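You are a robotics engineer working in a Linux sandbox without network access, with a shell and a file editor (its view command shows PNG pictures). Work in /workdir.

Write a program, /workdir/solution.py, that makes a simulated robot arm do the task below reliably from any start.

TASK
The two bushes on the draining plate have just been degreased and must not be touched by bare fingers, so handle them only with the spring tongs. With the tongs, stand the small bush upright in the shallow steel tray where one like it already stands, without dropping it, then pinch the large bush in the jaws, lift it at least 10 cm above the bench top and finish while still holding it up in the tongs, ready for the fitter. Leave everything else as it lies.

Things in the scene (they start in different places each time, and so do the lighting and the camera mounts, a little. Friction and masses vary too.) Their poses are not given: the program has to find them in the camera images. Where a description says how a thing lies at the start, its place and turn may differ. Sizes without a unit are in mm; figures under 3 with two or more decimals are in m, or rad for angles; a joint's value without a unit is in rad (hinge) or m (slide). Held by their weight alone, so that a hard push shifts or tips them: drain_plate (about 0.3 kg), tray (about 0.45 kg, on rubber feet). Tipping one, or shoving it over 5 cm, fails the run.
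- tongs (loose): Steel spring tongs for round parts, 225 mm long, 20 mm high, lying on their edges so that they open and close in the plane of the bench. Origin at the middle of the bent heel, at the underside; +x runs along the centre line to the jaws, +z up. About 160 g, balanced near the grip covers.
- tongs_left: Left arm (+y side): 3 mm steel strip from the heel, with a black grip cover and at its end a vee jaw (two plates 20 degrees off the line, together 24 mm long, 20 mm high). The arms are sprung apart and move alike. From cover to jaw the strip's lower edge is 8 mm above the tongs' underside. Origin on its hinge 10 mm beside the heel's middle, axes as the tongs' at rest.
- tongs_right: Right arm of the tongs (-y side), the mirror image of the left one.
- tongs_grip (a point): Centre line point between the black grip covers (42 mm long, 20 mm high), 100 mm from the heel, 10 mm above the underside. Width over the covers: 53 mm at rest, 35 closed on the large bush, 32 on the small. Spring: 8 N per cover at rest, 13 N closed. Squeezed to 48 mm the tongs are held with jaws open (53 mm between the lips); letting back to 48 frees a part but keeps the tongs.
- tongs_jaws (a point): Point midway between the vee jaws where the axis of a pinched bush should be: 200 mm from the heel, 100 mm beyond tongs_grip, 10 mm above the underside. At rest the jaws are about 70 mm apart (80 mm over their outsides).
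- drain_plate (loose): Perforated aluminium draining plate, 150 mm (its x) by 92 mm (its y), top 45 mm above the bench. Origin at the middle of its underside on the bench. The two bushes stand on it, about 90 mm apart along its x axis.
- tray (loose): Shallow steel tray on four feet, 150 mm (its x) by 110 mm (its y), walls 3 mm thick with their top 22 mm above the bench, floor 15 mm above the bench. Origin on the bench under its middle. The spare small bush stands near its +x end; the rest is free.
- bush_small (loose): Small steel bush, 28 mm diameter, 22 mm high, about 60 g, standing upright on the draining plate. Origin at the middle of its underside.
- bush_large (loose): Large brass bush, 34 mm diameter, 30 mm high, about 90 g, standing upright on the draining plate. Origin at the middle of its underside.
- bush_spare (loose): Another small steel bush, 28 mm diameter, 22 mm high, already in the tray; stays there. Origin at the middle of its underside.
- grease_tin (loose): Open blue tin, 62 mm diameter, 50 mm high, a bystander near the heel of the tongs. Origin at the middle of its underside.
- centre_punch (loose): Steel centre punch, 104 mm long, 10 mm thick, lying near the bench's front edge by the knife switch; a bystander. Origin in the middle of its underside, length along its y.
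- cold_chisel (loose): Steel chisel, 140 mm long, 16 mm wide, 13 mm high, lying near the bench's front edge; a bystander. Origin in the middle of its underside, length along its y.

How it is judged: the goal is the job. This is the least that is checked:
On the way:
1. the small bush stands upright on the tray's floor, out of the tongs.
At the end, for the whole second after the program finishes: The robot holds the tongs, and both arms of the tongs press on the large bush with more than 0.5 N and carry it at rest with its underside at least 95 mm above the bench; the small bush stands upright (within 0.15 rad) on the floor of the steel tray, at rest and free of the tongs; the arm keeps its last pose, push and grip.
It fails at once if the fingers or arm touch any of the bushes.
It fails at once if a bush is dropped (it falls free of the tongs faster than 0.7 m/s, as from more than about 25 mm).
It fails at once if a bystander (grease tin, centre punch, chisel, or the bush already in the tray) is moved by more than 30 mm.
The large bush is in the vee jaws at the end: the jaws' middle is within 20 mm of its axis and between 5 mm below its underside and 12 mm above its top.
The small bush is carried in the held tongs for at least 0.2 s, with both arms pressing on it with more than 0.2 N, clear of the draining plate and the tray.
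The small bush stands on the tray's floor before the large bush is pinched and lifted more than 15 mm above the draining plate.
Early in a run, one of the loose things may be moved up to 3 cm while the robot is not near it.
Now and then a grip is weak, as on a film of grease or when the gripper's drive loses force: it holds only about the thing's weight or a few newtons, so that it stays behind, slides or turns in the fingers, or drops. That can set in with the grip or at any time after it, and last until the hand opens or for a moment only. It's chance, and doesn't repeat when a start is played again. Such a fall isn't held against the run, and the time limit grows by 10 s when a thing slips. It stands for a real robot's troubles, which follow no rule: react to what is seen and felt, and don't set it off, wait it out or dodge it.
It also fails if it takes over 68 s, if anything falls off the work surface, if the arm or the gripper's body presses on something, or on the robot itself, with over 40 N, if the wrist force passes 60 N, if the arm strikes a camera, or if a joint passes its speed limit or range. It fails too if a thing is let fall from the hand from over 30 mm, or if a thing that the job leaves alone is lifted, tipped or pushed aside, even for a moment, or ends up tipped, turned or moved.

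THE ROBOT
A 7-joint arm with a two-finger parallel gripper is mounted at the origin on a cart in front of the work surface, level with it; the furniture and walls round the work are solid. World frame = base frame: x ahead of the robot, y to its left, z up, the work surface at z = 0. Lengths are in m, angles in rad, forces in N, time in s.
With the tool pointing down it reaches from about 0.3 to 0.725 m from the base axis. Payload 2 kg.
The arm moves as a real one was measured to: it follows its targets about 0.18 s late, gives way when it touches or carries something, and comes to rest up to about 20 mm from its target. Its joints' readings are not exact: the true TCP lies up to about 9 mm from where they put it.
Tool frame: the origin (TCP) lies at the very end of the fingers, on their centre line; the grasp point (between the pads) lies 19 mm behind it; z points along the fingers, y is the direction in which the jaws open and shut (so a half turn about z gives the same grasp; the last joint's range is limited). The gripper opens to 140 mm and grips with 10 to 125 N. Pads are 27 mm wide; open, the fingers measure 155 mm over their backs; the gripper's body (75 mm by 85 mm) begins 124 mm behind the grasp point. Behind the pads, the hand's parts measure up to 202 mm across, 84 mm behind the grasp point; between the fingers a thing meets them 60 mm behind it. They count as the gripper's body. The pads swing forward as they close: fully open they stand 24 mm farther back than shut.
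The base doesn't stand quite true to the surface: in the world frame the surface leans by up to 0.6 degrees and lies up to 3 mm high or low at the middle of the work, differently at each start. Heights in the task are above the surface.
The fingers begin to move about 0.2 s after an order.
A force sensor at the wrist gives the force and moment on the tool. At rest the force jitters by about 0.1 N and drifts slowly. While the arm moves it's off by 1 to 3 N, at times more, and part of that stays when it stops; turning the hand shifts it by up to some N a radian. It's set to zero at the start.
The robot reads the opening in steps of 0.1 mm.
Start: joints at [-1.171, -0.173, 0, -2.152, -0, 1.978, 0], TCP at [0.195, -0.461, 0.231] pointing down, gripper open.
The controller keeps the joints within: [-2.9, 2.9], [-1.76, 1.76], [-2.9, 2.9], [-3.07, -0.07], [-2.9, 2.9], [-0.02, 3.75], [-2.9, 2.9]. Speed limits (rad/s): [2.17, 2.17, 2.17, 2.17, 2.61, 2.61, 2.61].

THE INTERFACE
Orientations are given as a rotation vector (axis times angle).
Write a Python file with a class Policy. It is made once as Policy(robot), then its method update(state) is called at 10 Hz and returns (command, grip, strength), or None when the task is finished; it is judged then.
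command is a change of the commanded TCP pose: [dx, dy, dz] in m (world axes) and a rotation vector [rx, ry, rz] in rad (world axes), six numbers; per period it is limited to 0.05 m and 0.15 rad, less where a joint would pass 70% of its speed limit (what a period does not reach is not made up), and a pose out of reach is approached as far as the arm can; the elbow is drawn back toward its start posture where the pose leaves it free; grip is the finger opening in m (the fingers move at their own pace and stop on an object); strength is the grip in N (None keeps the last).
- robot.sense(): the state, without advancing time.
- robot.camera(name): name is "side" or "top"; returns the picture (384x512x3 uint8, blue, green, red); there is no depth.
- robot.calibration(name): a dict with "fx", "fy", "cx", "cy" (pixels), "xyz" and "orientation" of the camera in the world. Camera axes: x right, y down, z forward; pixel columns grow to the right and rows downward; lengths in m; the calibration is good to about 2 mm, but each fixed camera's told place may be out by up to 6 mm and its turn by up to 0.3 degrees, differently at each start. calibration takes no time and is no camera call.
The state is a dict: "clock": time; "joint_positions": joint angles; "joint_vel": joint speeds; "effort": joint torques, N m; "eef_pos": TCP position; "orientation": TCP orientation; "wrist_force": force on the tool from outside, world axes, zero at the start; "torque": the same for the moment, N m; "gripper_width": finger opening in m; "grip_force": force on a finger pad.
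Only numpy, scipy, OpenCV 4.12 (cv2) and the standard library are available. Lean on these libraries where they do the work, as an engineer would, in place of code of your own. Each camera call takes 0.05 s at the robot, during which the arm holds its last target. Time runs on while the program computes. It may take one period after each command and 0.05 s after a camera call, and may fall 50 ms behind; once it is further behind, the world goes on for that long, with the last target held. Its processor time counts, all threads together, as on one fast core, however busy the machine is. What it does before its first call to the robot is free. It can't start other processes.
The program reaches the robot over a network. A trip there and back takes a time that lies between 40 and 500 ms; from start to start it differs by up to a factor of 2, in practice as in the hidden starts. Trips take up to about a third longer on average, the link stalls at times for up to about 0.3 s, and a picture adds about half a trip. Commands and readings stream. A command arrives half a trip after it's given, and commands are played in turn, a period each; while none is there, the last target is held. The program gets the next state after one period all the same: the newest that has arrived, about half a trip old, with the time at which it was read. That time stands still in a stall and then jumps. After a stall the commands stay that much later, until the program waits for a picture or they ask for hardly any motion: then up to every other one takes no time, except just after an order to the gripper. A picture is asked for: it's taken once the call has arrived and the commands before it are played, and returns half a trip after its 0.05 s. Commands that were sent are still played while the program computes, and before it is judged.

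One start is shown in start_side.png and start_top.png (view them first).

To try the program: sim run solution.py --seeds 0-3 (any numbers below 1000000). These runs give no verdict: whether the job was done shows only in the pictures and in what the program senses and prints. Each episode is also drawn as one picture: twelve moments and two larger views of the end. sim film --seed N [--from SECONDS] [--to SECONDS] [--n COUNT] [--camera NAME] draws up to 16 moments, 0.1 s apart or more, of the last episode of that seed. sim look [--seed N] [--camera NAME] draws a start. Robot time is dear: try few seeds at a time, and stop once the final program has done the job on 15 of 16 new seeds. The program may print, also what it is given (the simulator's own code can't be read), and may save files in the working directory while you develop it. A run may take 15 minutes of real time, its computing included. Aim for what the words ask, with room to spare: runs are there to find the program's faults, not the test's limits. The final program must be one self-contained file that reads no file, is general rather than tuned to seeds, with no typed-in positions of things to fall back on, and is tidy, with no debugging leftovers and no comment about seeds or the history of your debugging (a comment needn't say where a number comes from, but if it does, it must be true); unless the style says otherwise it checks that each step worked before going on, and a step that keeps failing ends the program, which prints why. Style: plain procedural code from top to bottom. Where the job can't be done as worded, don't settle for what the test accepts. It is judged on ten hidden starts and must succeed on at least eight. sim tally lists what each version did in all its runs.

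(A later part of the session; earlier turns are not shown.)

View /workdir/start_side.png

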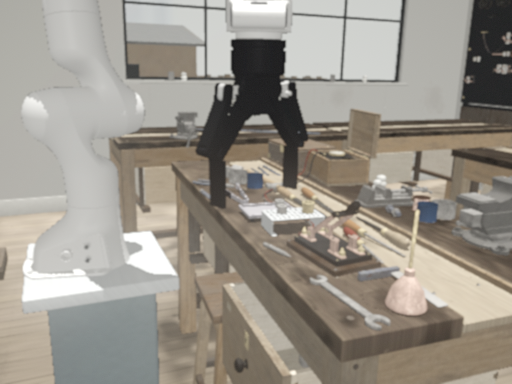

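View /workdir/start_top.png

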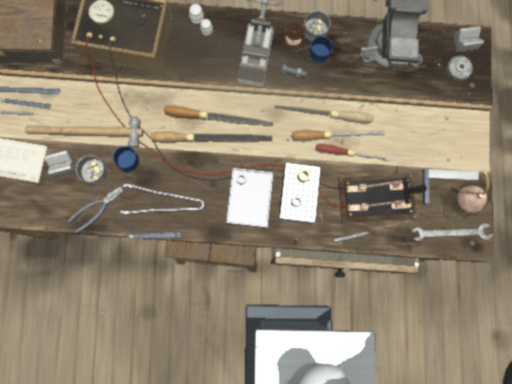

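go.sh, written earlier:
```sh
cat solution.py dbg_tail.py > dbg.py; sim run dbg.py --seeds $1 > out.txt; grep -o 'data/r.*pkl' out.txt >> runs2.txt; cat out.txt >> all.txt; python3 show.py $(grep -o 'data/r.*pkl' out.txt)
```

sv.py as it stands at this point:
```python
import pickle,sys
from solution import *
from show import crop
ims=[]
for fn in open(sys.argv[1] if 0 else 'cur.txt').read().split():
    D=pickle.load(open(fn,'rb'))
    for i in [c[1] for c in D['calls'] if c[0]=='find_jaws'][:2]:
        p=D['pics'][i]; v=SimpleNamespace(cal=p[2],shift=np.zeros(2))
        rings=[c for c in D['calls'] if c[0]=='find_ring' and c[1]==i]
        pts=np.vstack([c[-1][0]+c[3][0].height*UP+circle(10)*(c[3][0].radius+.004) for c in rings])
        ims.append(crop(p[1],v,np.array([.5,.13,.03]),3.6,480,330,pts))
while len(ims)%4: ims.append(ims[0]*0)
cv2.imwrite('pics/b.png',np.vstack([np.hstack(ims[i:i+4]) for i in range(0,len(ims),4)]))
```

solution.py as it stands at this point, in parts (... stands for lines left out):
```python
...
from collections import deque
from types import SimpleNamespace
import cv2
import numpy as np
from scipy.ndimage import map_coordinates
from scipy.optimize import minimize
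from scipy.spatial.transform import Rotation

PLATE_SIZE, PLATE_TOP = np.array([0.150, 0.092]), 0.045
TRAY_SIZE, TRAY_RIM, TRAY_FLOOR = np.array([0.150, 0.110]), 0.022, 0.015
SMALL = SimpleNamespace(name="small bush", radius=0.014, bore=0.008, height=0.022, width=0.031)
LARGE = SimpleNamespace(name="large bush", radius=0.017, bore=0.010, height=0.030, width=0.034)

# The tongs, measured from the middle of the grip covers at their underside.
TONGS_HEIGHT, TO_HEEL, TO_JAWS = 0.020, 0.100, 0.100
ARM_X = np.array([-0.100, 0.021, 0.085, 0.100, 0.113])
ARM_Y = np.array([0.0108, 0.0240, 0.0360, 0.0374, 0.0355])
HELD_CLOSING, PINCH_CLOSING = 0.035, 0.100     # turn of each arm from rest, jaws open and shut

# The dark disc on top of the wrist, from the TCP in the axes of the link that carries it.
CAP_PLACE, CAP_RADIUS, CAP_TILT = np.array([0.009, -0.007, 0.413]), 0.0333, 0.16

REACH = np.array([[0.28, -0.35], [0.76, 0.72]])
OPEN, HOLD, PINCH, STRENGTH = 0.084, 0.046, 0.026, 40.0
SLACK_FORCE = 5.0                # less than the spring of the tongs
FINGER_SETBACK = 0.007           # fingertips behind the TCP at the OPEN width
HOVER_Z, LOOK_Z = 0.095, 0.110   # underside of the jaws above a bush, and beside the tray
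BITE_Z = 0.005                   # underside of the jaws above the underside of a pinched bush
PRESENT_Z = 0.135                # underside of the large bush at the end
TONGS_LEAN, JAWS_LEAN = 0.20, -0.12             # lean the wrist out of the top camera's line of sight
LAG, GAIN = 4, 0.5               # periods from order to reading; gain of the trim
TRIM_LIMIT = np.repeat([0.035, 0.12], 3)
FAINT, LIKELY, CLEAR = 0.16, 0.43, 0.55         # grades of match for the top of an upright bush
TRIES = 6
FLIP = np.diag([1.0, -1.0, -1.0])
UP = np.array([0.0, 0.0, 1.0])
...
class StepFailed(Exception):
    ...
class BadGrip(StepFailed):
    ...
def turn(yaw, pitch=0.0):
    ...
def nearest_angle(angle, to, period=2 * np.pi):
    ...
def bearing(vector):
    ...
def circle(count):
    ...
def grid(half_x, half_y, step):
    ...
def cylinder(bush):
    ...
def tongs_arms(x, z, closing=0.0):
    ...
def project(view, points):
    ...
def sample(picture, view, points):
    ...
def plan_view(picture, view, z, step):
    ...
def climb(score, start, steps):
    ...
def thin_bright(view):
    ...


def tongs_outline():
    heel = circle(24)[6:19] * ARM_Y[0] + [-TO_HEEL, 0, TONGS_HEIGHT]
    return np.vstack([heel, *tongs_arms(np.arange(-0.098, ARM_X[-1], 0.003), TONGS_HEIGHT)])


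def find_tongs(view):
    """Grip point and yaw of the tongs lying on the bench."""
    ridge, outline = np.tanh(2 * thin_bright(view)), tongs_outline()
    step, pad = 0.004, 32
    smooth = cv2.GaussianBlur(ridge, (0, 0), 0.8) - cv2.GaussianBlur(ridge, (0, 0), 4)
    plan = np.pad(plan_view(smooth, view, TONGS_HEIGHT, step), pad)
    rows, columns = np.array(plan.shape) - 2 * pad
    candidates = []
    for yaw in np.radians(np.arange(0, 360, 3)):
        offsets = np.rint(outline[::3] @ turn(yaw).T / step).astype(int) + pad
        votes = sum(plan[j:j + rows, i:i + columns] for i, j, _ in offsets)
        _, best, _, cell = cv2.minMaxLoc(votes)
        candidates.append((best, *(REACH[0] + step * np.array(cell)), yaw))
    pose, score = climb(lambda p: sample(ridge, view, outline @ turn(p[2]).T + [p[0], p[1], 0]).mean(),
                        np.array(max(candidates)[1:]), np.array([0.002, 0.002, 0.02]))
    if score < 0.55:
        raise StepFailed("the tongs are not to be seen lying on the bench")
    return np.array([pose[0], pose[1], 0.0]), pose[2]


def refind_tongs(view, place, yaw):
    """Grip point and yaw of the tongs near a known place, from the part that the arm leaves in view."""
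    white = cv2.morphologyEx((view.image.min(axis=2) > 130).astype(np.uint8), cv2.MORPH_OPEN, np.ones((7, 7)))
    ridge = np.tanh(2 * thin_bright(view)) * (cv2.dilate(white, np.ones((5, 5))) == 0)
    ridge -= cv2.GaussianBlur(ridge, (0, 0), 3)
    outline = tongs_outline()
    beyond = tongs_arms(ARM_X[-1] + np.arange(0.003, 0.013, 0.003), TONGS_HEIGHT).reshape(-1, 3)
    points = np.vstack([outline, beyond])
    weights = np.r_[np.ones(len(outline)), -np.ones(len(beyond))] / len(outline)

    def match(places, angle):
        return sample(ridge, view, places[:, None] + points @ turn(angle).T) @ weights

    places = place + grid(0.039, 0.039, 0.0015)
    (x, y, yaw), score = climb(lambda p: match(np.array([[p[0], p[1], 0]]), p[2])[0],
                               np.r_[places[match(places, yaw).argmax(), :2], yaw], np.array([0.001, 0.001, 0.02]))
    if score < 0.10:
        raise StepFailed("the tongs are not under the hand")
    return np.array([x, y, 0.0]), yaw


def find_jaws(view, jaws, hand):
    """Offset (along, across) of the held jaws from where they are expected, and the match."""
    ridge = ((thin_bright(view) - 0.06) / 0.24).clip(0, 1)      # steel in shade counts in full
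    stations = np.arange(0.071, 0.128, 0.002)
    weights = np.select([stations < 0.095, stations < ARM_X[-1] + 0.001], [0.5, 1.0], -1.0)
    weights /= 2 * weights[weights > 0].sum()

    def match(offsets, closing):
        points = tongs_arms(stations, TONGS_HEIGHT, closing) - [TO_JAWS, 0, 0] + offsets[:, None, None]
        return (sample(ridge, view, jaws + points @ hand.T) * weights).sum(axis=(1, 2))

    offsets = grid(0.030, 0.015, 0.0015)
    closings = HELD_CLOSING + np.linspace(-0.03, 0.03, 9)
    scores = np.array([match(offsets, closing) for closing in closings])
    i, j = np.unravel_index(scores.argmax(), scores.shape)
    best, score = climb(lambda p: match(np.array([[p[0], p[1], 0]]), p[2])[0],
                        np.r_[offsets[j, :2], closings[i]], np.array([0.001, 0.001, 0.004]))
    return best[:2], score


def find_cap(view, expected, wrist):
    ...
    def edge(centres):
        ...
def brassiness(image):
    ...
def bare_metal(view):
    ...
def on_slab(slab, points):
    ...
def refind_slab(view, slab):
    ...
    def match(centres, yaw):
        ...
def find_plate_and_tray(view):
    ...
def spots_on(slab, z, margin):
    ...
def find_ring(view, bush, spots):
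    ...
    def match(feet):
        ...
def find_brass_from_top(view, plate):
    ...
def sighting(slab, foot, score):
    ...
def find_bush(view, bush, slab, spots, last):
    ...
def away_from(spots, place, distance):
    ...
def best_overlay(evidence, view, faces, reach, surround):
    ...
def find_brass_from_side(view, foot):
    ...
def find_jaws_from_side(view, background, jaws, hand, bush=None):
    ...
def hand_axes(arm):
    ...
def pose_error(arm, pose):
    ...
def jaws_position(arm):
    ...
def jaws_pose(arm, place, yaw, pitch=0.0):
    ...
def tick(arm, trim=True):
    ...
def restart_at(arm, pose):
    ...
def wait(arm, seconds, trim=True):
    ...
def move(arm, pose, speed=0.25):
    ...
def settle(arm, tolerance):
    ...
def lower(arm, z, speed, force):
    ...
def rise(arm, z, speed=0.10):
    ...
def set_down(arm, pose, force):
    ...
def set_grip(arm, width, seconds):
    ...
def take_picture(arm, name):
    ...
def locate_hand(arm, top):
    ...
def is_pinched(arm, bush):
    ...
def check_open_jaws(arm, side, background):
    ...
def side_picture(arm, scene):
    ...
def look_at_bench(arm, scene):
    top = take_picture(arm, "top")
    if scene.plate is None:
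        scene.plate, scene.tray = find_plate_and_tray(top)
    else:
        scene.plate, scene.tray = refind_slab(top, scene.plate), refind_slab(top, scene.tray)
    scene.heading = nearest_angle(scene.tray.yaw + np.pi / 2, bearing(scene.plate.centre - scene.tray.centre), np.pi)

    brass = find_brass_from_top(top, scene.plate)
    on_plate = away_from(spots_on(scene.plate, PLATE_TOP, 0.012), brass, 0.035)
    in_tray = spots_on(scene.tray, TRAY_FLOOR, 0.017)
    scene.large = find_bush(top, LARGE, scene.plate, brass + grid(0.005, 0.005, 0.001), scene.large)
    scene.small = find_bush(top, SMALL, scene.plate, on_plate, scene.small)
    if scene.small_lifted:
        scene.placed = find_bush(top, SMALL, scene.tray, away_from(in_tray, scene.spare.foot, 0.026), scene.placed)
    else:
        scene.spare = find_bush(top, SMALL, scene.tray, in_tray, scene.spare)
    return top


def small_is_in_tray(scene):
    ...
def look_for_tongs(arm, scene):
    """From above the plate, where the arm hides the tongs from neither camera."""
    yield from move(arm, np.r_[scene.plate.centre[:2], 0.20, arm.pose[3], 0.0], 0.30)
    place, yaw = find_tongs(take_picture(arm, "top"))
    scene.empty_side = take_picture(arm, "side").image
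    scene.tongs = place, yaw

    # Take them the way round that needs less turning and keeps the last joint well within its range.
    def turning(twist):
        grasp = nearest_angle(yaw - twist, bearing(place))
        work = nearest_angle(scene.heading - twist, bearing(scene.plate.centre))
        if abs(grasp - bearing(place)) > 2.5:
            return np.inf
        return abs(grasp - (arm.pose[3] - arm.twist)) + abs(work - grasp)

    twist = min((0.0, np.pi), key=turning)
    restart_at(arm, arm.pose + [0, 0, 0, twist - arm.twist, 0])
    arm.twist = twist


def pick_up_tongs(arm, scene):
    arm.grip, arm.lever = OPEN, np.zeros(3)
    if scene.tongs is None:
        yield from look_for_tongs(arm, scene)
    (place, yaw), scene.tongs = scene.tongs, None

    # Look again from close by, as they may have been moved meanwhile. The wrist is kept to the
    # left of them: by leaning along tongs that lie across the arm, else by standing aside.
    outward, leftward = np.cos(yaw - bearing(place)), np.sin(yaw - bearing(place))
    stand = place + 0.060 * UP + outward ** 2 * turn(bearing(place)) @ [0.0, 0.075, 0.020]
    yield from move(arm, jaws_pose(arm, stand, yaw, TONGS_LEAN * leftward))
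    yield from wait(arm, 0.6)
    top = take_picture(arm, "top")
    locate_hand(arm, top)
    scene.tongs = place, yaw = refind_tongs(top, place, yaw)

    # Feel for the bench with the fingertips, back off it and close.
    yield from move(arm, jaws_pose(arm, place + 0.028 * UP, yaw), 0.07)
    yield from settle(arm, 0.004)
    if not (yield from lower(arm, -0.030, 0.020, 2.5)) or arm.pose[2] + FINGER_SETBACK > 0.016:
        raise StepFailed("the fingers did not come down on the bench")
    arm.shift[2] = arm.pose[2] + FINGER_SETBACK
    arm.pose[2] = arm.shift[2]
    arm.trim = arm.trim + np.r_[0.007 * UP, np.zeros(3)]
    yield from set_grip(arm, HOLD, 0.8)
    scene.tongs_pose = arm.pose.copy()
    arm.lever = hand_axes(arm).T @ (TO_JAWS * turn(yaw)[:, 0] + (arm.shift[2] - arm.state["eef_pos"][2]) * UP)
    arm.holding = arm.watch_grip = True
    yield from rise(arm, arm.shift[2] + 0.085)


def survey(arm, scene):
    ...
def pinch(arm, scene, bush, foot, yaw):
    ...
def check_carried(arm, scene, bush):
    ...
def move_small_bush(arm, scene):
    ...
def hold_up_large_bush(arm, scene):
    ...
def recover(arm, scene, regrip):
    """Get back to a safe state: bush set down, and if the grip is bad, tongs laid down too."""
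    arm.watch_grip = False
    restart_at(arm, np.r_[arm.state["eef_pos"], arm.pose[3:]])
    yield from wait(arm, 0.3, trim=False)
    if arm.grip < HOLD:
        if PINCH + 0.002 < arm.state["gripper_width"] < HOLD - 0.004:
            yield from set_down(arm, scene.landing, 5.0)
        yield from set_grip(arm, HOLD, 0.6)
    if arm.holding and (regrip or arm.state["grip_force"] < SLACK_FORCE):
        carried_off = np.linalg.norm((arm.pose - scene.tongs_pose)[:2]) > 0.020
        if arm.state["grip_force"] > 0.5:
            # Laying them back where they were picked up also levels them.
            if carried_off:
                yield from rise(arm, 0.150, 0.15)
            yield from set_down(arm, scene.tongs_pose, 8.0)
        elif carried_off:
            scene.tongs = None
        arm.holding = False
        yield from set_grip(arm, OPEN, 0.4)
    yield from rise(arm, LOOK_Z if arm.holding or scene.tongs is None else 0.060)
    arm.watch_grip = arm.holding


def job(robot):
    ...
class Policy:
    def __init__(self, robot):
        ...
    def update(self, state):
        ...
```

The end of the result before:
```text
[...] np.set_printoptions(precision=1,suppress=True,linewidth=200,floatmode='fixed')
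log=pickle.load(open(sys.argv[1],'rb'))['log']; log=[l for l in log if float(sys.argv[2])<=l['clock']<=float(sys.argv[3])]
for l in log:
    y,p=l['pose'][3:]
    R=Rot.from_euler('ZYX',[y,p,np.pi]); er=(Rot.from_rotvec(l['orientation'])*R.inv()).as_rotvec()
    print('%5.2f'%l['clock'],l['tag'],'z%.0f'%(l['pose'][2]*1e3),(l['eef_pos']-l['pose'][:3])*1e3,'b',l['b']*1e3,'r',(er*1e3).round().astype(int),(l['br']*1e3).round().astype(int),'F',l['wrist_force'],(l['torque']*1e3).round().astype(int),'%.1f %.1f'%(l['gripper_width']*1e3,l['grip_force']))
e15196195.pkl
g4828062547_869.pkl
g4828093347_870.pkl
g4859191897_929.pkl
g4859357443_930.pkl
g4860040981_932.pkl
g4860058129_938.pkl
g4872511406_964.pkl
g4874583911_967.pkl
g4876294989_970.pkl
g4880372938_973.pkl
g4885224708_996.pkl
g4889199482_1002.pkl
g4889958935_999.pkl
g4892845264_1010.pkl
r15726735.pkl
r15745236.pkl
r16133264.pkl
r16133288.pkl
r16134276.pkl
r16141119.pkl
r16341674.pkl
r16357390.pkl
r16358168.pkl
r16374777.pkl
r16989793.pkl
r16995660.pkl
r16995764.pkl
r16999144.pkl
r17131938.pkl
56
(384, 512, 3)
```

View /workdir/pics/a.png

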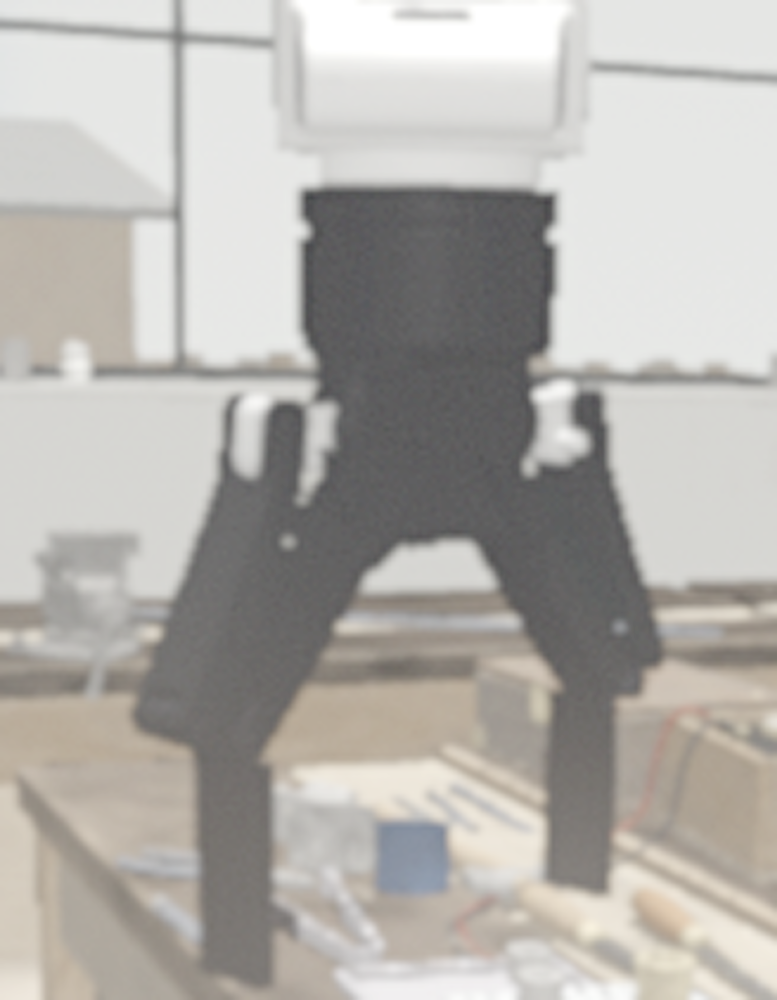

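```bash
cd /workdir && cat > tin.py <<'E'
import pickle,glob,numpy as np,cv2
from solution import *
TIN=SimpleNamespace(radius=0.031,height=0.050)
def find_tin(view):
    blue,green,red=cv2.split(view.image)
    bl=((blue>1.3*red+5)).astype(np.float32)
    step=0.002
    plan=plan_view(bl,view,TIN.height/2,step)
    n=int(2*TIN.radius/step)|1
    disc=cv2.getStructuringElement(cv2.MORPH_ELLIPSE,(n+6,n+6)).astype(np.float32)
    _,s,_,cell=cv2.minMaxLoc(cv2.filter2D(plan,-1,disc/disc.sum(),borderType=cv2.BORDER_CONSTANT))
    foot=np.r_[REACH[0]+step*np.array(cell),0]
    px,sc=best_overlay(bl,view,[foot+cylinder(TIN)],(4,4),1.0)
    return foot,s,px,sc
if __name__=='__main__':
  np.set_printoptions(precision=1,suppress=True)
  for f in sorted(glob.glob('data/r*.pkl')):
    D=pickle.load(open(f,'rb'))
    c=[c for c in D.get('calls',[]) if c[0]=='refind_tongs']
    c0=[c for c in D.get('calls',[]) if c[0]=='find_tongs']
    if not c: continue
    p=D['pics'][c0[0][1]]; v=SimpleNamespace(image=p[1].astype(np.float32),cal=p[2],shift=np.zeros(2))
    foot,s,px,sc=find_tin(v); pl,yaw=c[0][4]
    print(f,foot*1e3,round(s,2),px,round(sc,2),'local',((foot-pl)@turn(yaw))[:2]*1e3,'yaw %.2f'%yaw)
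E
python3 tin.py
for s in 112; do f=$(sim film --seed $s --from 0 --to 4 --n 2 --camera top | sed 's/picture: //'); cp $f cmp/n$s.png; done
python3 - <<'E'
import cv2,numpy as np
im=cv2.imread('/workdir/cmp/n112.png'); o=np.hstack([im[160:290,130:270],im[160:290,730:870]])
cv2.imwrite('/workdir/pics/a.png',(255*(cv2.resize(o,None,fx=6,fy=6,interpolation=cv2.INTER_CUBIC)/255.)**.7).astype(np.uint8))
E
```

View /workdir/pics/a.png

```text
data/r16133264.pkl [602. 518.   0.] 0.79 [0.5 0.2] 0.81 local [119.9  46.5] yaw 0.08
data/r16133288.pkl [602. 518.   0.] 0.83 [0.2 0.2] 0.86 local [82.7 98.1] yaw 0.05
data/r16134276.pkl [610. 526.   0.] 0.8 [0.8 0. ] 0.82 local [123.9  74.2] yaw 0.10
data/r16141119.pkl [596. 524.   0.] 0.81 [ 0.8 -0.2] 0.85 local [ 62.6 109.6] yaw 0.14
data/r16341674.pkl [604. 530.   0.] 0.81 [ 0.8 -0.2] 0.83 local [175.   70.7] yaw 0.26
data/r16357390.pkl [612. 524.   0.] 0.81 [0.2 0.5] 0.82 local [135.  53.] yaw 0.25
data/r16358168.pkl [602. 518.   0.] 0.59 [0.2 0. ] 0.61 local [85.  36.9] yaw 0.24
data/r16374777.pkl [574. 502.   0.] 0.75 [ 0.5 -0.2] 0.79 local [ 70.  138.9] yaw 0.23
data/r16989793.pkl [574. 502.   0.] 0.74 [ 0.2 -0.5] 0.78 local [ 107.2 -111.8] yaw 2.13
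data/r16995660.pkl [600. 526.   0.] 0.5 [-4. -3.] 0.52 local [-104.8  120.5] yaw -1.37
data/r16995764.pkl [600. 516.   0.] 0.84 [-0.2  0.2] 0.88 local [ 104.  -129.1] yaw 2.12
data/r16999144.pkl [584. 496.   0.] 0.81 [0.2 0. ] 0.85 local [-103.9   84.9] yaw -1.50
data/r17131938.pkl [576. 510.   0.] 0.73 [1.  0.2] 0.75 local [  60.2 -119.8] yaw 2.14
data/r17162474.pkl [602. 524.   0.] 0.84 [0.  0.5] 0.87 local [-124.7   75.9] yaw -1.41
data/r17498251.pkl [606. 516.   0.] 0.83 [0.  0.5] 0.86 local [-140.9   61.4] yaw -1.47
data/r17509045.pkl [592. 518.   0.] 0.38 [-1.  -0.8] 0.39 local [168.9 -52. ] yaw 1.26
data/r17533880.pkl [594. 528.   0.] 0.83 [0.  0.2] 0.84 local [-58.9  82.8] yaw -1.13
data/r17553815.pkl [602. 524.   0.] 0.83 [0.  0.5] 0.87 local [-124.9   75.6] yaw -1.41
data/r17635683.pkl [602. 532.   0.] 0.85 [0.2 0.2] 0.86 local [-15.9 146. ] yaw -1.21
data/r17655357.pkl [598. 526.   0.] 0.8 [0.5 0. ] 0.83 local [-106.2  117.2] yaw -1.61
data/r17917126.pkl [602. 524.   0.] 0.84 [0.  0.5] 0.87 local [-124.8   75.5] yaw -1.41
data/r17942650.pkl [612. 528.   0.] 0.82 [0. 0.] 0.83 local [  37.5 -135.5] yaw 2.11
data/r17960447.pkl [580. 498.   0.] 0.75 [ 0.2 -0.2] 0.77 local [-56.2  97.6] yaw -1.50
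data/r17980069.pkl [598. 508.   0.] 0.82 [ 0.5 -0.2] 0.86 local [162.    6.5] yaw 0.83
data/r18102509.pkl [592. 520.   0.] 0.39 [-4. -3.] 0.4 local [-101.6   94.9] yaw -1.42
data/r18106104.pkl [592. 498.   0.] 0.41 [-4.  -2.5] 0.42 local [155.5 -74.3] yaw 1.26
data/r18117150.pkl [594. 518.   0.] 0.62 [-0.8 -0.5] 0.64 local [-141.6   86.1] yaw -1.54
data/r18342084.pkl [602. 524.   0.] 0.81 [0.8 0. ] 0.84 local [-119.9  146.1] yaw 4.79
data/r18345375.pkl [574. 502.   0.] 0.73 [ 0.5 -0.2] 0.77 local [ 107.  -112.1] yaw 2.14
data/r18356120.pkl [592. 520.   0.] 0.38 [-0.2 -1. ] 0.4 local [170.8 -51.4] yaw 1.26
data/r18371128.pkl [600. 520.   0.] 0.86 [ 0.2 -0.2] 0.9 local [-155.3 -105.4] yaw 3.62
data/r18467812.pkl [586. 502.   0.] 0.83 [0.5 0. ] 0.86 local [-116.7   98.2] yaw 4.83
data/r18480452.pkl [604. 530.   0.] 0.6 [ 0.5 -1.2] 0.6 local [199.5  53.1] yaw 0.89
data/r18494799.pkl [592. 532.   0.] 0.79 [ 0.2 -0.2] 0.81 local [-183.3    8. ] yaw 4.52
data/r18497065.pkl [592. 514.   0.] 0.78 [1. 0.] 0.79 local [  71.9 -116.2] yaw 2.06
data/r18786380.pkl [600. 520.   0.] 0.85 [ 0.2 -0.2] 0.89 local [-155.7 -109.2] yaw 3.60
data/r18993340.pkl [594. 514.   0.] 0.52 [-1.5 -2.5] 0.53 local [ 9.9 88.6] yaw 5.55
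data/r19147925.pkl [606. 528.   0.] 0.58 [0.2 0.2] 0.59 local [195.4  52.1] yaw 0.88
```

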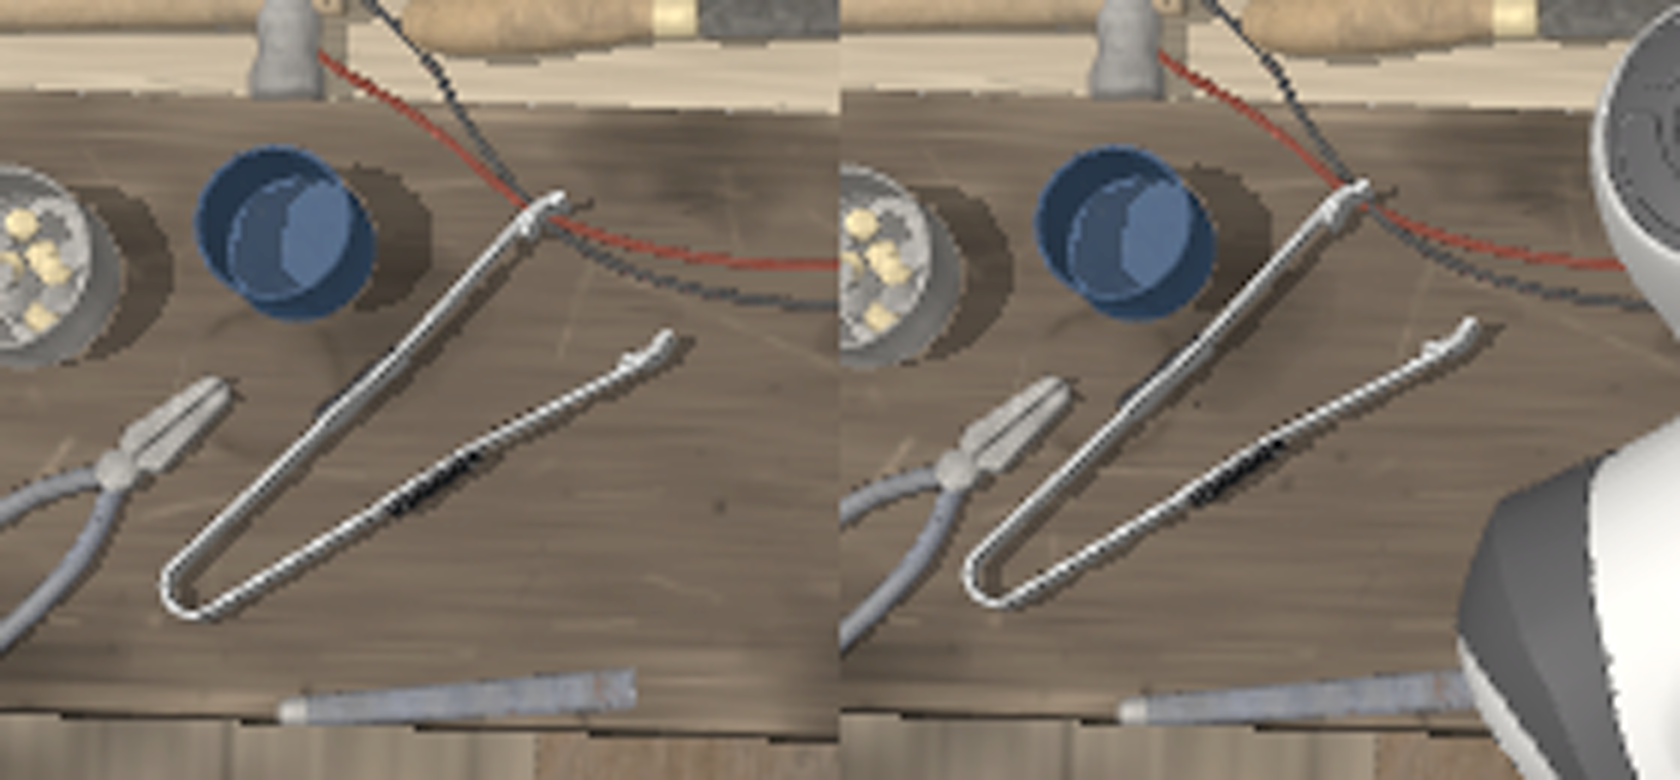

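```bash
cd /workdir && python3 - <<'E'
import cv2,numpy as np
im=cv2.imread('/workdir/cmp/t109.png'); a,b=im[215:300,140:270],im[215:300,740:870]
o=np.hstack([a,b,(np.abs(a.astype(int)-b)*4).clip(0,255).astype(np.uint8)])
cv2.imwrite('/workdir/pics/a.png',(255*(cv2.resize(o,None,fx=4.5,fy=4.5,interpolation=cv2.INTER_CUBIC)/255.)**.7).astype(np.uint8))
E
grep "find_jaws \[" all.txt | awk '{print $3,$4,$5,$6}' | head -100 | tr '\n' ';' | cut -c1-2500
cp solution.py v13.py
python3 - <<'E'
s=open('/workdir/solution.py').read()
s=s.replace('''def find_jaws(view, jaws, hand):''','''def free_room(view, place, yaw):
    """Distance from each spot of the bench to the nearest thing other than the tongs, as a function."""
    blue, _, red = cv2.split(cv2.GaussianBlur(view.image, (0, 0), 0.7))
    things = cv2.morphologyEx((blue > 0.86 * red).astype(np.uint8), cv2.MORPH_OPEN, np.ones((3, 3)))
    tongs = place + np.vstack([tongs_outline(), tongs_outline() * [1, 1, 0]]) @ turn(yaw).T
    hull = cv2.convexHull(np.rint(project(view, tongs)).astype(np.int32))
    cv2.fillConvexPoly(things, hull, 0)
    cv2.polylines(things, [hull], True, 0, 4)
    metres_per_pixel = view.cal["xyz"][2] / view.cal["fx"]
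    return cv2.distanceTransform(1 - things, cv2.DIST_L2, cv2.DIST_MASK_PRECISE) * metres_per_pixel


def find_jaws(view, jaws, hand):''')
open('/workdir/t_room.py','w').write(s)
E
cat > tin.py <<'E'
import pickle,glob,numpy as np,cv2
from t_room import *
t=[]
for f in sorted(glob.glob('data/r*.pkl')):
    D=pickle.load(open(f,'rb'))
    c0=[c for c in D.get('calls',[]) if c[0]=='find_tongs']
    if not c0: continue
    p=D['pics'][c0[0][1]]; v=SimpleNamespace(image=p[1].astype(np.float32),cal=p[2],shift=np.zeros(2))
    pl,yaw=c0[0][4]; r=free_room(v,pl,yaw)
    o=(255*(p[1]/255.)**.7).astype(np.uint8); o[r==0]=(o[r==0]*0.4+[0,150,0]).astype(np.uint8)
    t.append(cv2.resize(o[130:250,100:250],None,fx=1.6,fy=1.6))
print(p[2], project(v,np.array([[.5,.4,0],[.51,.4,0],[.5,.41,0]])))
t+= [t[0]*0]*(-len(t)%8)
cv2.imwrite('pics/b.png',np.vstack([np.hstack(t[i:i+8]) for i in range(0,len(t),8)]))
E
python3 tin.py
```

View /workdir/pics/a.png

View /workdir/pics/b.png

```text
[4.3 0. ] 0.49;[ 1.5 -0.2] 0.48;[ 4. -0.4] 0.70;[ 0.6 -0.9] 0.68;[-21.9 -3.8] 0.70 lever[100.;[-24. -6.9] 0.62 lever[100.;[-23.6 -6.4] 0.67 lever[100.;[ 5.9 -2.5] 0.72;[2. 1.8] 0.76 lever[106.;[ 2.4 -2.1] 0.66;[-0.2 0.4] 0.67 lever[102.4;[11.6 -2.8] 0.71 lever[100.;[-5.5 -1.3] 0.73 lever[111.6;[6.7 0.4] 0.64 lever[100.;[-1.2 3.5] 0.67 lever[106.7;[5.6 1.9] 0.76 lever[100.;[-0.5 0.7] 0.74 lever[105.6;[-2.3 -0.9] 0.61 lever[100.;[-31.1 0.5] 0.59 lever[97.7;[0.3 1.7] 0.61 lever[100.;[-33. -2.9] 0.59 lever[100.3;[1.2 1.2] 0.63 lever[100.;[-11.5 -1.2] 0.59 lever[101.2;[ 4.5 -0.5] 0.74;[ 0. -1.4] 0.74;[-2. 0.8] 0.88 lever[100.;[-3.9 1.5] 0.85 lever[100.;[-2.8 0.4] 0.96 lever[100.;[0. 1.8] 0.97 lever[97.2;[2.2 3.5] 0.97 lever[100.;[-1. 0.4] 0.97 lever[102.2;[9. 3.9] 0.96 lever[100.;[-3.1 -0.8] 0.96 lever[109.1;[2.2 2.7] 0.93 lever[100.;[2.9 2.3] 0.96 lever[102.2;[1.7 4.1] 0.97 lever[100.;[ 2.3 -0.7] 0.97;[-1.5 1.7] 0.87 lever[100.;[5.5 0.8] 0.84 lever[98.5;[ 1.9 -2.4] 0.97;[2. 1.6] 0.96 lever[101.9;[ 6.2 -0.2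] 0.96;[-0.4 -1.1] 0.97 lever[106.2;[4.4 0.7] 0.97 lever[100.;[-5.3 -1.5] 0.96 lever[104.4;[1.2 1.6] 0.97 lever[100.;[-1.5 -0.2] 0.96 lever[101.2;[7.8 2.6] 0.89 lever[100.;[-1.6 1.2] 0.87 lever[107.8;[ 1.7 -1.3] 0.96;[ 3.4 -0.3] 0.96;[ 6. -2.4] 0.96;[1.3 0.1] 0.96 lever[106.;[-4.5 -1.4] 0.95 lever[100.;[1.4 0.2] 0.95 lever[95.5;[-2.4 0.9] 0.96 lever[100.;[-2. 1.4] 0.96 lever[97.6;[ 3.4 -0.3] 0.96;[-1.5 1.3] 0.95 lever[103.4;[ 1.1 -0.2] 0.92;[-1.5 0.1] 0.97 lever[101.1;[7.2 0.8] 0.96 lever[100.;[ 0.7 -1.2] 0.96;[-4.2 -3.5] 0.94 lever[100.;[0.1 0.7] 0.95 lever[95.8;[4.8 1.7] 0.97 lever[100.;[ 0.6 -1. ];[-5.4 1.6] 0.93 lever[100.;[-1.4 -0.5] 0.94 lever[94.5;
{'fx': 498.7778055361695, 'fy': 498.7778055361695, 'cx': 251.96716250391447, 'cy': 192.95658154113733, 'xyz': array([0.27518197, 0.18989096, 1.35104827]), 'orientation': array([-2.12312369,  2.11824074, -0.17559884])} [[182.93955414 200.28772544]
 [183.04239204 196.70711658]
 [179.31345536 200.28339597]]
```

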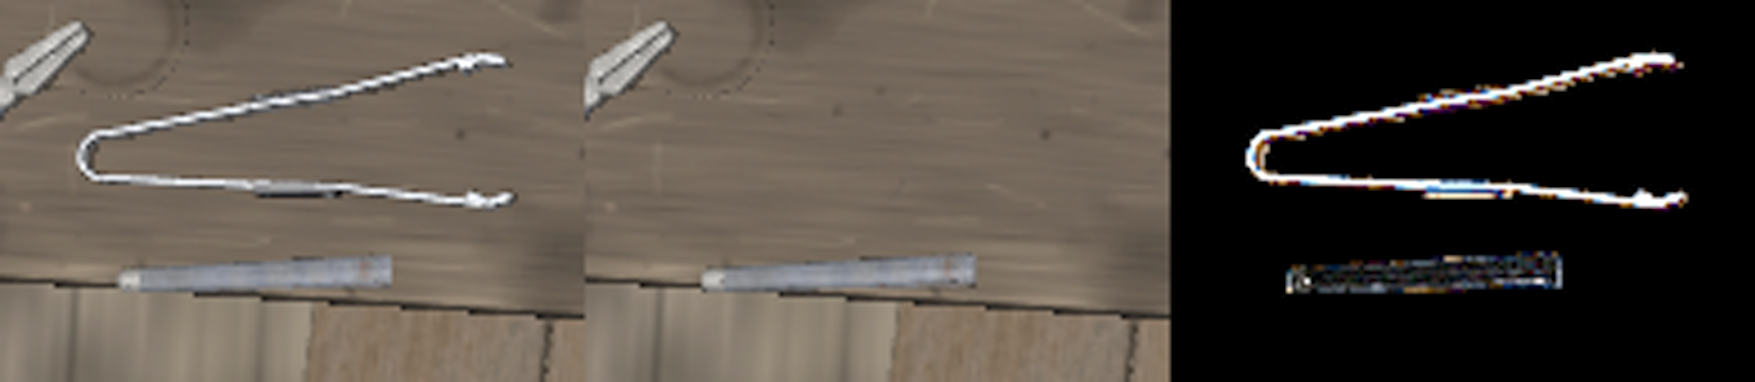

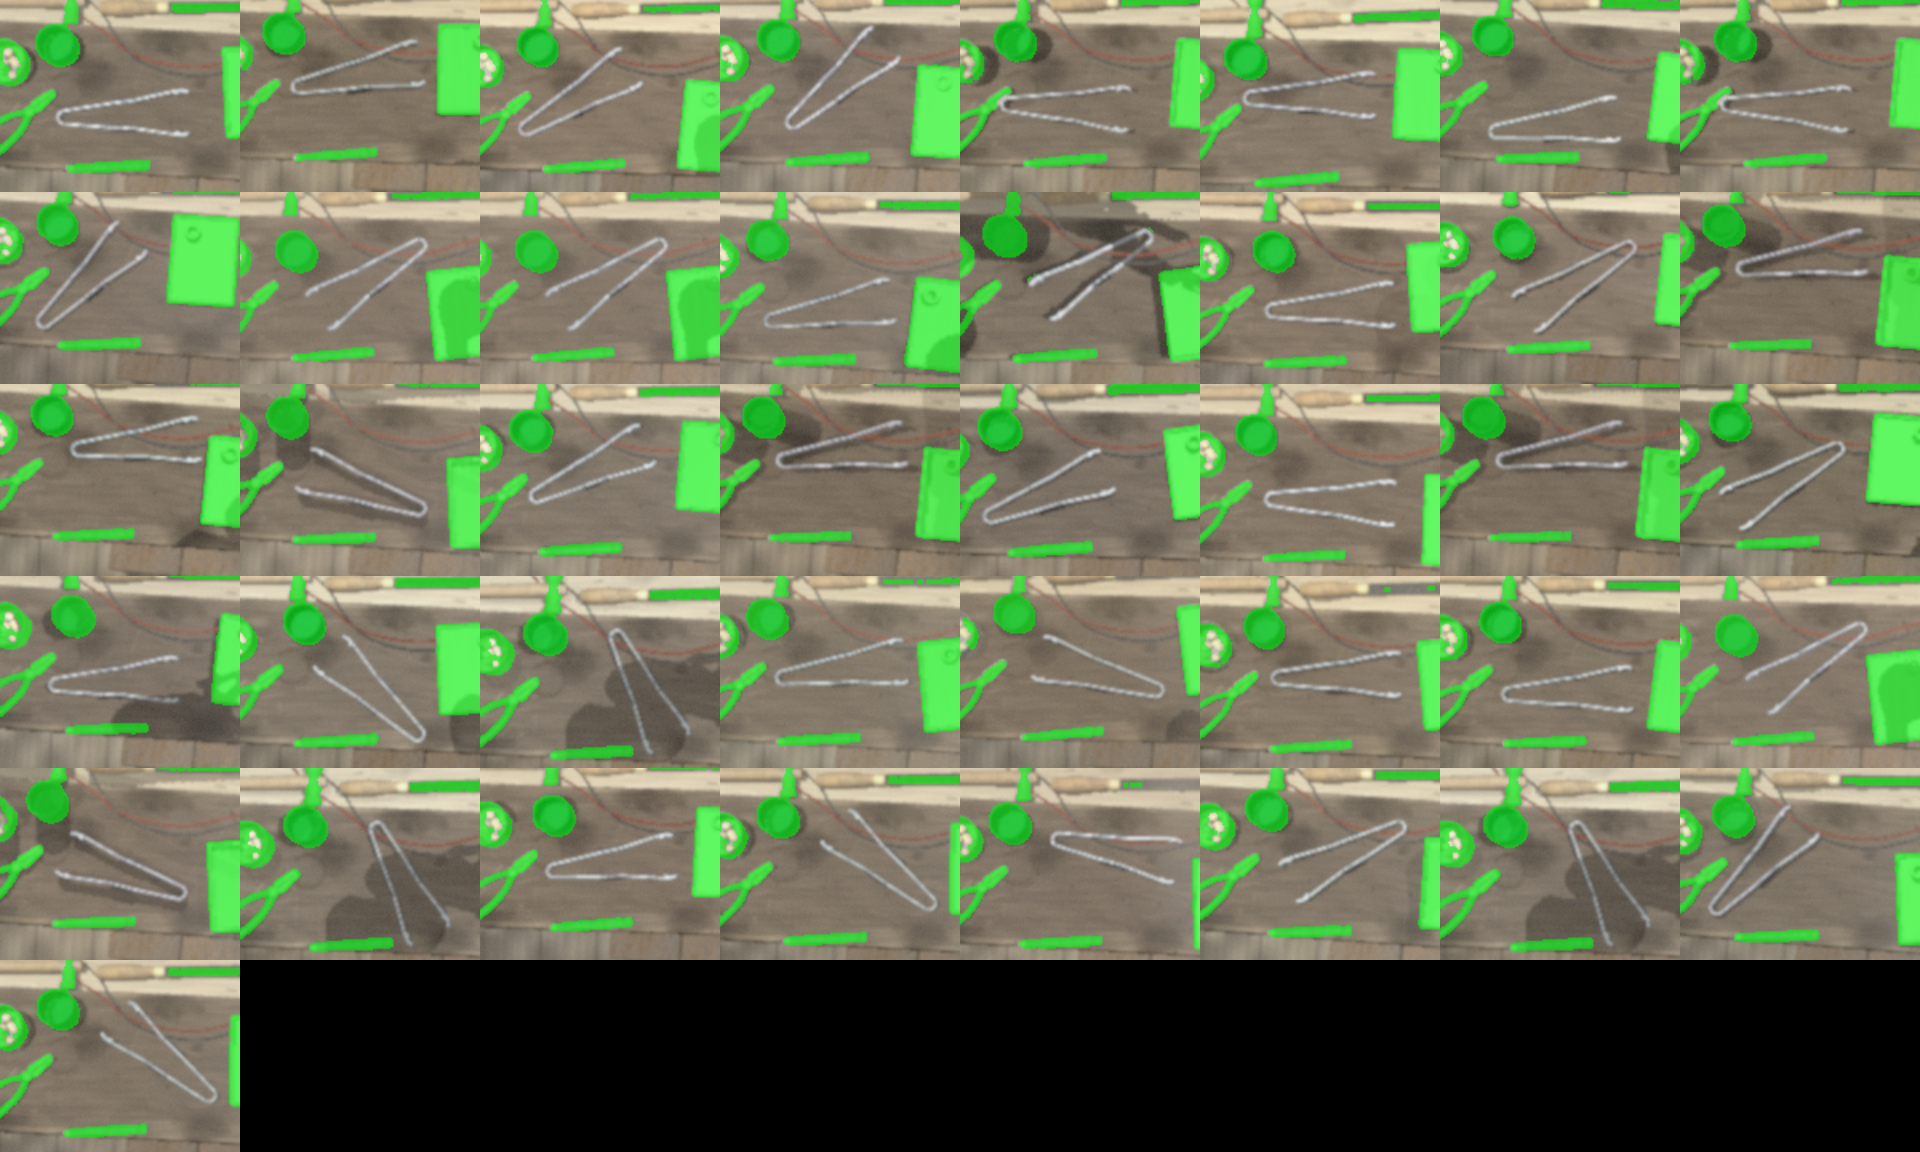

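```bash
cd /workdir && python3 - <<'E'
s=open('/workdir/v13.py').read()
def rep(a,b):
    global s
    assert s.count(a)==1,a
    s=s.replace(a,b)
rep('''def find_jaws(view, jaws, hand):''','''def map_free_room(view, place, yaw):
    """The view as a map of the distance to the nearest grey or blue thing other than the tongs."""
    blue, _, red = cv2.split(cv2.GaussianBlur(view.image, (0, 0), 0.7))
    things = cv2.morphologyEx((blue > 0.86 * red).astype(np.uint8), cv2.MORPH_OPEN, np.ones((3, 3)))
    tongs = place + np.vstack([tongs_outline(), tongs_outline() * [1, 1, 0]]) @ turn(yaw).T
    hull = cv2.convexHull(np.rint(project(view, tongs)).astype(np.int32))
    cv2.fillConvexPoly(things, hull, 0)
    cv2.polylines(things, [hull], True, 0, 4)
    outside, inside = (cv2.distanceTransform(mask, cv2.DIST_L2, cv2.DIST_MASK_PRECISE) for mask in (1 - things, things))
    metres_per_pixel = view.cal["xyz"][2] / view.cal["fx"]
    return SimpleNamespace(image=(outside - inside) * metres_per_pixel, cal=view.cal, shift=view.shift)


def grasp_offset(room, place, yaw):
    """Offset of the open hand, in the tongs' axes, that keeps the fingers off them and their neighbours."""
    offsets = grid(0.006, 0.011, 0.001)
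    back = grid(PAD_WIDTH / 2, 0.0, PAD_WIDTH / 4) + [0.0, OPEN / 2 + FINGER_THICKNESS, 0.0]
    backs = place + (offsets[:, None] + np.vstack([back, -back])) @ turn(yaw).T
    to_neighbours = sample(room.image, room, backs).min(axis=1)
    to_covers = (OPEN - COVERS_WIDTH) / 2 - np.abs(offsets[:, 1])
    return offsets[(np.minimum(to_neighbours, to_covers) - 0.1 * np.linalg.norm(offsets, axis=1)).argmax()]


def find_jaws(view, jaws, hand):''')
rep("TONGS_HEIGHT, TO_HEEL, TO_JAWS = 0.020, 0.100, 0.100","TONGS_HEIGHT, COVERS_WIDTH, TO_HEEL, TO_JAWS = 0.020, 0.053, 0.100, 0.100")
rep('''FINGER_SETBACK = 0.007 ''','''PAD_WIDTH, FINGER_THICKNESS = 0.027, 0.0075
FINGER_SETBACK = 0.007 ''')
rep('''HOVER_Z, LOOK_Z =''','''OVER_TIN_Z = 0.060               # the fingers pass over the grease tin at this height
HOVER_Z, LOOK_Z =''')
rep('''    place, yaw = find_tongs(take_picture(arm, "top"))
    scene.empty_side = take_picture(arm, "side").image
    scene.tongs = place, yaw
''','''    top = take_picture(arm, "top")
    scene.tongs = place, yaw = find_tongs(top)
    scene.room = map_free_room(top, place, yaw)
    scene.empty_side = take_picture(arm, "side").image
''')
rep("stand = place + 0.060 * UP","stand = place + OVER_TIN_Z * UP")
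rep('''    # Feel for the bench with the fingertips, back off it and close.
    yield from move(arm, jaws_pose(arm, place + 0.028 * UP, yaw), 0.07)
    yield from settle(arm, 0.004)
''','''    # Go straight down, feel for the bench with the fingertips, back off it and close.
    offset = grasp_offset(scene.room, place, yaw)
    yield from move(arm, jaws_pose(arm, place + turn(yaw) @ offset + OVER_TIN_Z * UP, yaw), 0.07)
    yield from settle(arm, 0.003)
''')
rep('''    arm.lever = hand_axes(arm).T @ (TO_JAWS * turn(yaw)[:, 0] + (arm.shift[2] - arm.state["eef_pos"][2]) * UP)
''','''    to_jaws = turn(yaw) @ [TO_JAWS - offset[0], 0.0, arm.shift[2] - arm.state["eef_pos"][2]]
    arm.lever = hand_axes(arm).T @ to_jaws
''')
rep("arm.pose[2] + FINGER_SETBACK > 0.016","arm.pose[2] + FINGER_SETBACK > 0.016")
rep('''rise(arm, LOOK_Z if arm.holding or scene.tongs is None else 0.060)''','''rise(arm, LOOK_Z if arm.holding or scene.tongs is None else OVER_TIN_Z)''')
open('/workdir/solution.py','w').write(s)
E
cat > tin.py <<'E'
import pickle,glob,numpy as np,cv2
from solution import *
np.set_printoptions(precision=1,suppress=True)
for f in sorted(glob.glob('data/r*.pkl')):
    D=pickle.load(open(f,'rb'))
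    c0=[c for c in D.get('calls',[]) if c[0]=='find_tongs']
    c=[c for c in D.get('calls',[]) if c[0]=='refind_tongs']
    if not c: continue
    p=D['pics'][c0[0][1]]; v=SimpleNamespace(image=p[1].astype(np.float32),cal=p[2],shift=np.zeros(2))
    r=map_free_room(v,*c0[0][4]); o=grasp_offset(r,*c[0][4])
    pl,yaw=c[0][4]
    back = grid(PAD_WIDTH / 2, 0.0, PAD_WIDTH / 4) + [0.0, OPEN / 2 + FINGER_THICKNESS, 0.0]
    print(f[5:],o*1e3,'%.0f'%(1e3*sample(r.image,r,pl+np.vstack([back,-back])@turn(yaw).T).min()),end=' | ')
print(back)
E
python3 tin.py
cat >> dbg_tail.py <<'E'
_go=grasp_offset
def grasp_offset(r,pl,yaw):
    o=_go(r,pl,yaw)
    back = grid(PAD_WIDTH / 2, 0.0, PAD_WIDTH / 4) + [0.0, OPEN / 2 + FINGER_THICKNESS, 0.0]
    print('  offset',o*1e3,'room',[round(1e3*float(sample(r.image,r,pl+(k+np.vstack([back,-back]))@turn(yaw).T).min()),1) for k in (0*o,o)]); return o
E
sh go.sh 109,112; grep -v drawn out.txt; sim tally | tail -2
```

```text
r16133264.pkl [0. 0. 0.] 30 | r16133288.pkl [0. 0. 0.] 49 | r16134276.pkl [0. 0. 0.] 50 | r16141119.pkl [0. 0. 0.] 43 | r16341674.pkl [0. 0. 0.] 24 | r16357390.pkl [0. 0. 0.] 53 | r16358168.pkl [0. 0. 0.] 22 | r16374777.pkl [0. 0. 0.] 21 | r16989793.pkl [0. 0. 0.] 37 | r16995660.pkl [0. 0. 0.] 38 | r16995764.pkl [0. 0. 0.] 69 | r16999144.pkl [0. 0. 0.] 49 | r17131938.pkl [0. 0. 0.] 50 | r17162474.pkl [0. 0. 0.] 81 | r17498251.pkl [0. 0. 0.] 67 | r17509045.pkl [0. 0. 0.] 38 | r17533880.pkl [0. 0. 0.] 25 | r17553815.pkl [0. 0. 0.] 82 | r17635683.pkl [0. 0. 0.] 16 | r17655357.pkl [0. 0. 0.] 25 | r17917126.pkl [0. 0. 0.] 81 | r17942650.pkl [0. 0. 0.] 51 | r17960447.pkl [0. 0. 0.] 31 | r17980069.pkl [0. 0. 0.] 40 | r18102509.pkl [0. 0. 0.] 57 | r18106104.pkl [0. 0. 0.] 19 | r18117150.pkl [0. 0. 0.] 59 | r18342084.pkl [3. 5. 0.] 5 | r18345375.pkl [0. 0. 0.] 37 | r18356120.pkl [0. 0. 0.] 38 | r18371128.pkl [0. 0. 0.] 68 | r18467812.pkl [0. 0. 0.] 42 | r18480452.pkl [0. 0. 0.] 62 | r18494799.pkl [0. 0. 0.] 66 | r18497065.pkl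 [0. 0. 0.] 52 | r18786380.pkl [0. 0. 0.] 67 | r18993340.pkl [0. 0. 0.] 18 | r19147925.pkl [0. 0. 0.] 63 | [[-0.  0.  0.]
 [-0.  0.  0.]
 [ 0.  0.  0.]
 [ 0.  0.  0.]
 [ 0.  0.  0.]]
seed 109: ran (45.54 s, 0.96 s of it while the program computed)
  peaks (forces smoothed over 0.04 s; joint_speed as a share of its limit): {'wrist_N': 7.31, 'joint_speed': 0.46}
  printed:
      0.1 look large[476.4  20.8] 0.94 small[540.2   9.9] 0.67 spare[583.2 201.1] 0.68
      2.6 find_tongs [460. 413.   0.] 4.80
      5.7 refind_tongs [-14.2  -8.    0. ] dyaw 0.003 sc 0.24
      offset [ 5. 11.  0.] room [-9.6, 4.5]
      10.8 lower 3.5s True jaws [457.  401.   -2.9] w84.0 f3.4 dF [ 1.7 -2.4  5.9]
      12.1 set_grip 1.3s None jaws [462.1 405.7   0.4] w46.4 f9.8 dF [-1.6  3.5 -6.5]
      14.8 look large[476.3  20.8] 0.97 small[539.8  10.5] 0.74 spare[582.8 201.1] 0.72
      14.8 find_jaws [5.2 1.2] 0.93 lever[95.   0.   0.5]
      15.2 find_jaws_from_side [-0.1 -8.9] 0.69
      17.9 find_jaws_from_side [-0.7 -0.7] 0.58
      21.0 lower 1.4s False jaws [540.3  11.6  50.3] w46.4 f9.8 dF [-0.2 -0.1 -0.2]
      22.6 set_grip 1.5s None jaws [540.6  12.4  49.8] w30.2 f38.3 dF [0.4 0.1 0.5]
      carried [ 0.  -0.7] [0.77, 0.5, 0.49, 0.22]
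      29.4 lower 1.8s True jaws [516.8 202.9  18.2] w30.2 f38.3 dF [ 0.4 -0.7  1.5]
      30.7 set_grip 1.3s None jaws [516.8 202.5  18.3] w46.1 f9.8 dF [-0.1  0.4 -0.9]
      33.4 look large[476.3  20.8] 0.96 spare[582.8 201.1] 0.72 placed[521.2 201.7] 0.80
      33.4 find_jaws [-3.1  2.2] 0.95 lever[100.2   0.9  -4.6]
      33.7 find_jaws_from_side [-0.  -1.6] 0.66
      36.4 find_jaws_from_side [-0.8  1.4] 0.60
      39.4 lower 1.7s False jaws [476.6  20.9  50.4] w46.1 f9.8 dF [ 0.1  0.  -0.1]
      41.0 set_grip 1.5s None jaws [476.6  21.2  50.2] w33.5 f38.2 dF [-0.2  0.1  0.3]
      carried [ 3.8 -2.2] [0.71, 0.39, 0.23, 0.21]
      carried [ 3.7 -1.6] [0.71, 0.39, 0.23, 0.22]
    Done: the small bush is in the tray and the large one is held up.
    data/r20416882.pkl
    END w33.5 f38.1
seed 112: ran (44.54 s, 1.11 s of it while the program computed)
  peaks (forces smoothed over 0.04 s; joint_speed as a share of its limit): {'wrist_N': 6.77, 'joint_speed': 0.36}
  printed:
      0.1 find_ring small bush [471.5  72.1  45. ] 0.54
      0.1 look large[529.8  53.9] 0.67 small[471.5  72.1] 0.54 spare[542.1 226.7] 0.80
      2.8 find_tongs [502.  470.8   0. ] 5.37
      5.8 refind_tongs [ 4.7 13.8  0. ] dyaw 0.002 sc 0.21
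      offset [-6. -8.  0.] room [-3.4, 7.3]
      10.9 lower 3.8s True jaws [495.6 483.9  -7.1] w84.0 f2.5 dF [-0.3 -3.7  5.5]
      12.2 set_grip 1.3s None jaws [502.9 490.    1.5] w46.4 f9.4 dF [ 0.3  3.1 -6.7]
      15.4 look large[529.7  53.8] 0.67 small[471.6  72. ] 0.58 spare[543.5 226.2] 0.61
      15.4 find_jaws [-0.8  2.5] 0.90 lever[106.    0.   -1.3]
      15.8 find_jaws_from_side [-1.7  0.1] 0.71
      18.2 find_jaws_from_side [ 0. -0.] 0.72
      21.1 lower 1.4s False jaws [472.6  72.2  51.1] w46.4 f9.4 dF [-0.3 -0.3  0. ]
      22.7 set_grip 1.5s None jaws [472.1  73.5  50.4] w30.9 f40.7 dF [-0.   0.3 -0.2]
      carried [0.7 1.4] [0.73, 0.55, 0.58, 0.45]
      29.2 lower 1.8s True jaws [473.  199.7  19.6] w30.9 f40.7 dF [0.1 0.2 1.5]
      30.5 set_grip 1.3s None jaws [473.5 199.3  18.7] w46.1 f9.5 dF [-0.1 -0.1 -0.6]
      33.1 look large[530.   54.2] 0.70 spare[543.5 226.2] 0.61 placed[475.7 197.2] 0.61
      33.1 find_jaws [ 1.3 -2.1] 0.94 lever[105.2   2.5  -1.3]
      33.4 find_jaws_from_side [ 0.9 -0. ] 0.68
      35.8 find_jaws_from_side [ 0.8 -0.8] 0.65
      38.5 lower 1.7s False jaws [529.9  54.7  52. ] w46.1 f9.5 dF [-0.5 -0.9  0. ]
      40.1 set_grip 1.5s None jaws [530.1  54.8  48.6] w33.7 f39.5 dF [ 0.5 -0.2  0.1]
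      carried [ 6.9 -1. ] [0.79, 0.26, 0.04, 0.21]
      carried [ 7.7 -1. ] [0.8, 0.24, 0.03, 0.21]
    Done: the small bush is in the tray and the large one is held up.
    data/r20427787.pkl
    END w33.7 f39.4
2 run
version 14, dbg.py: 2 runs, on seeds 109,112; peak wrist force 7 N, highest fall 0 mm, largest shift of a thing to be left alone 2 mm
The program as it stands hasn't run.
```

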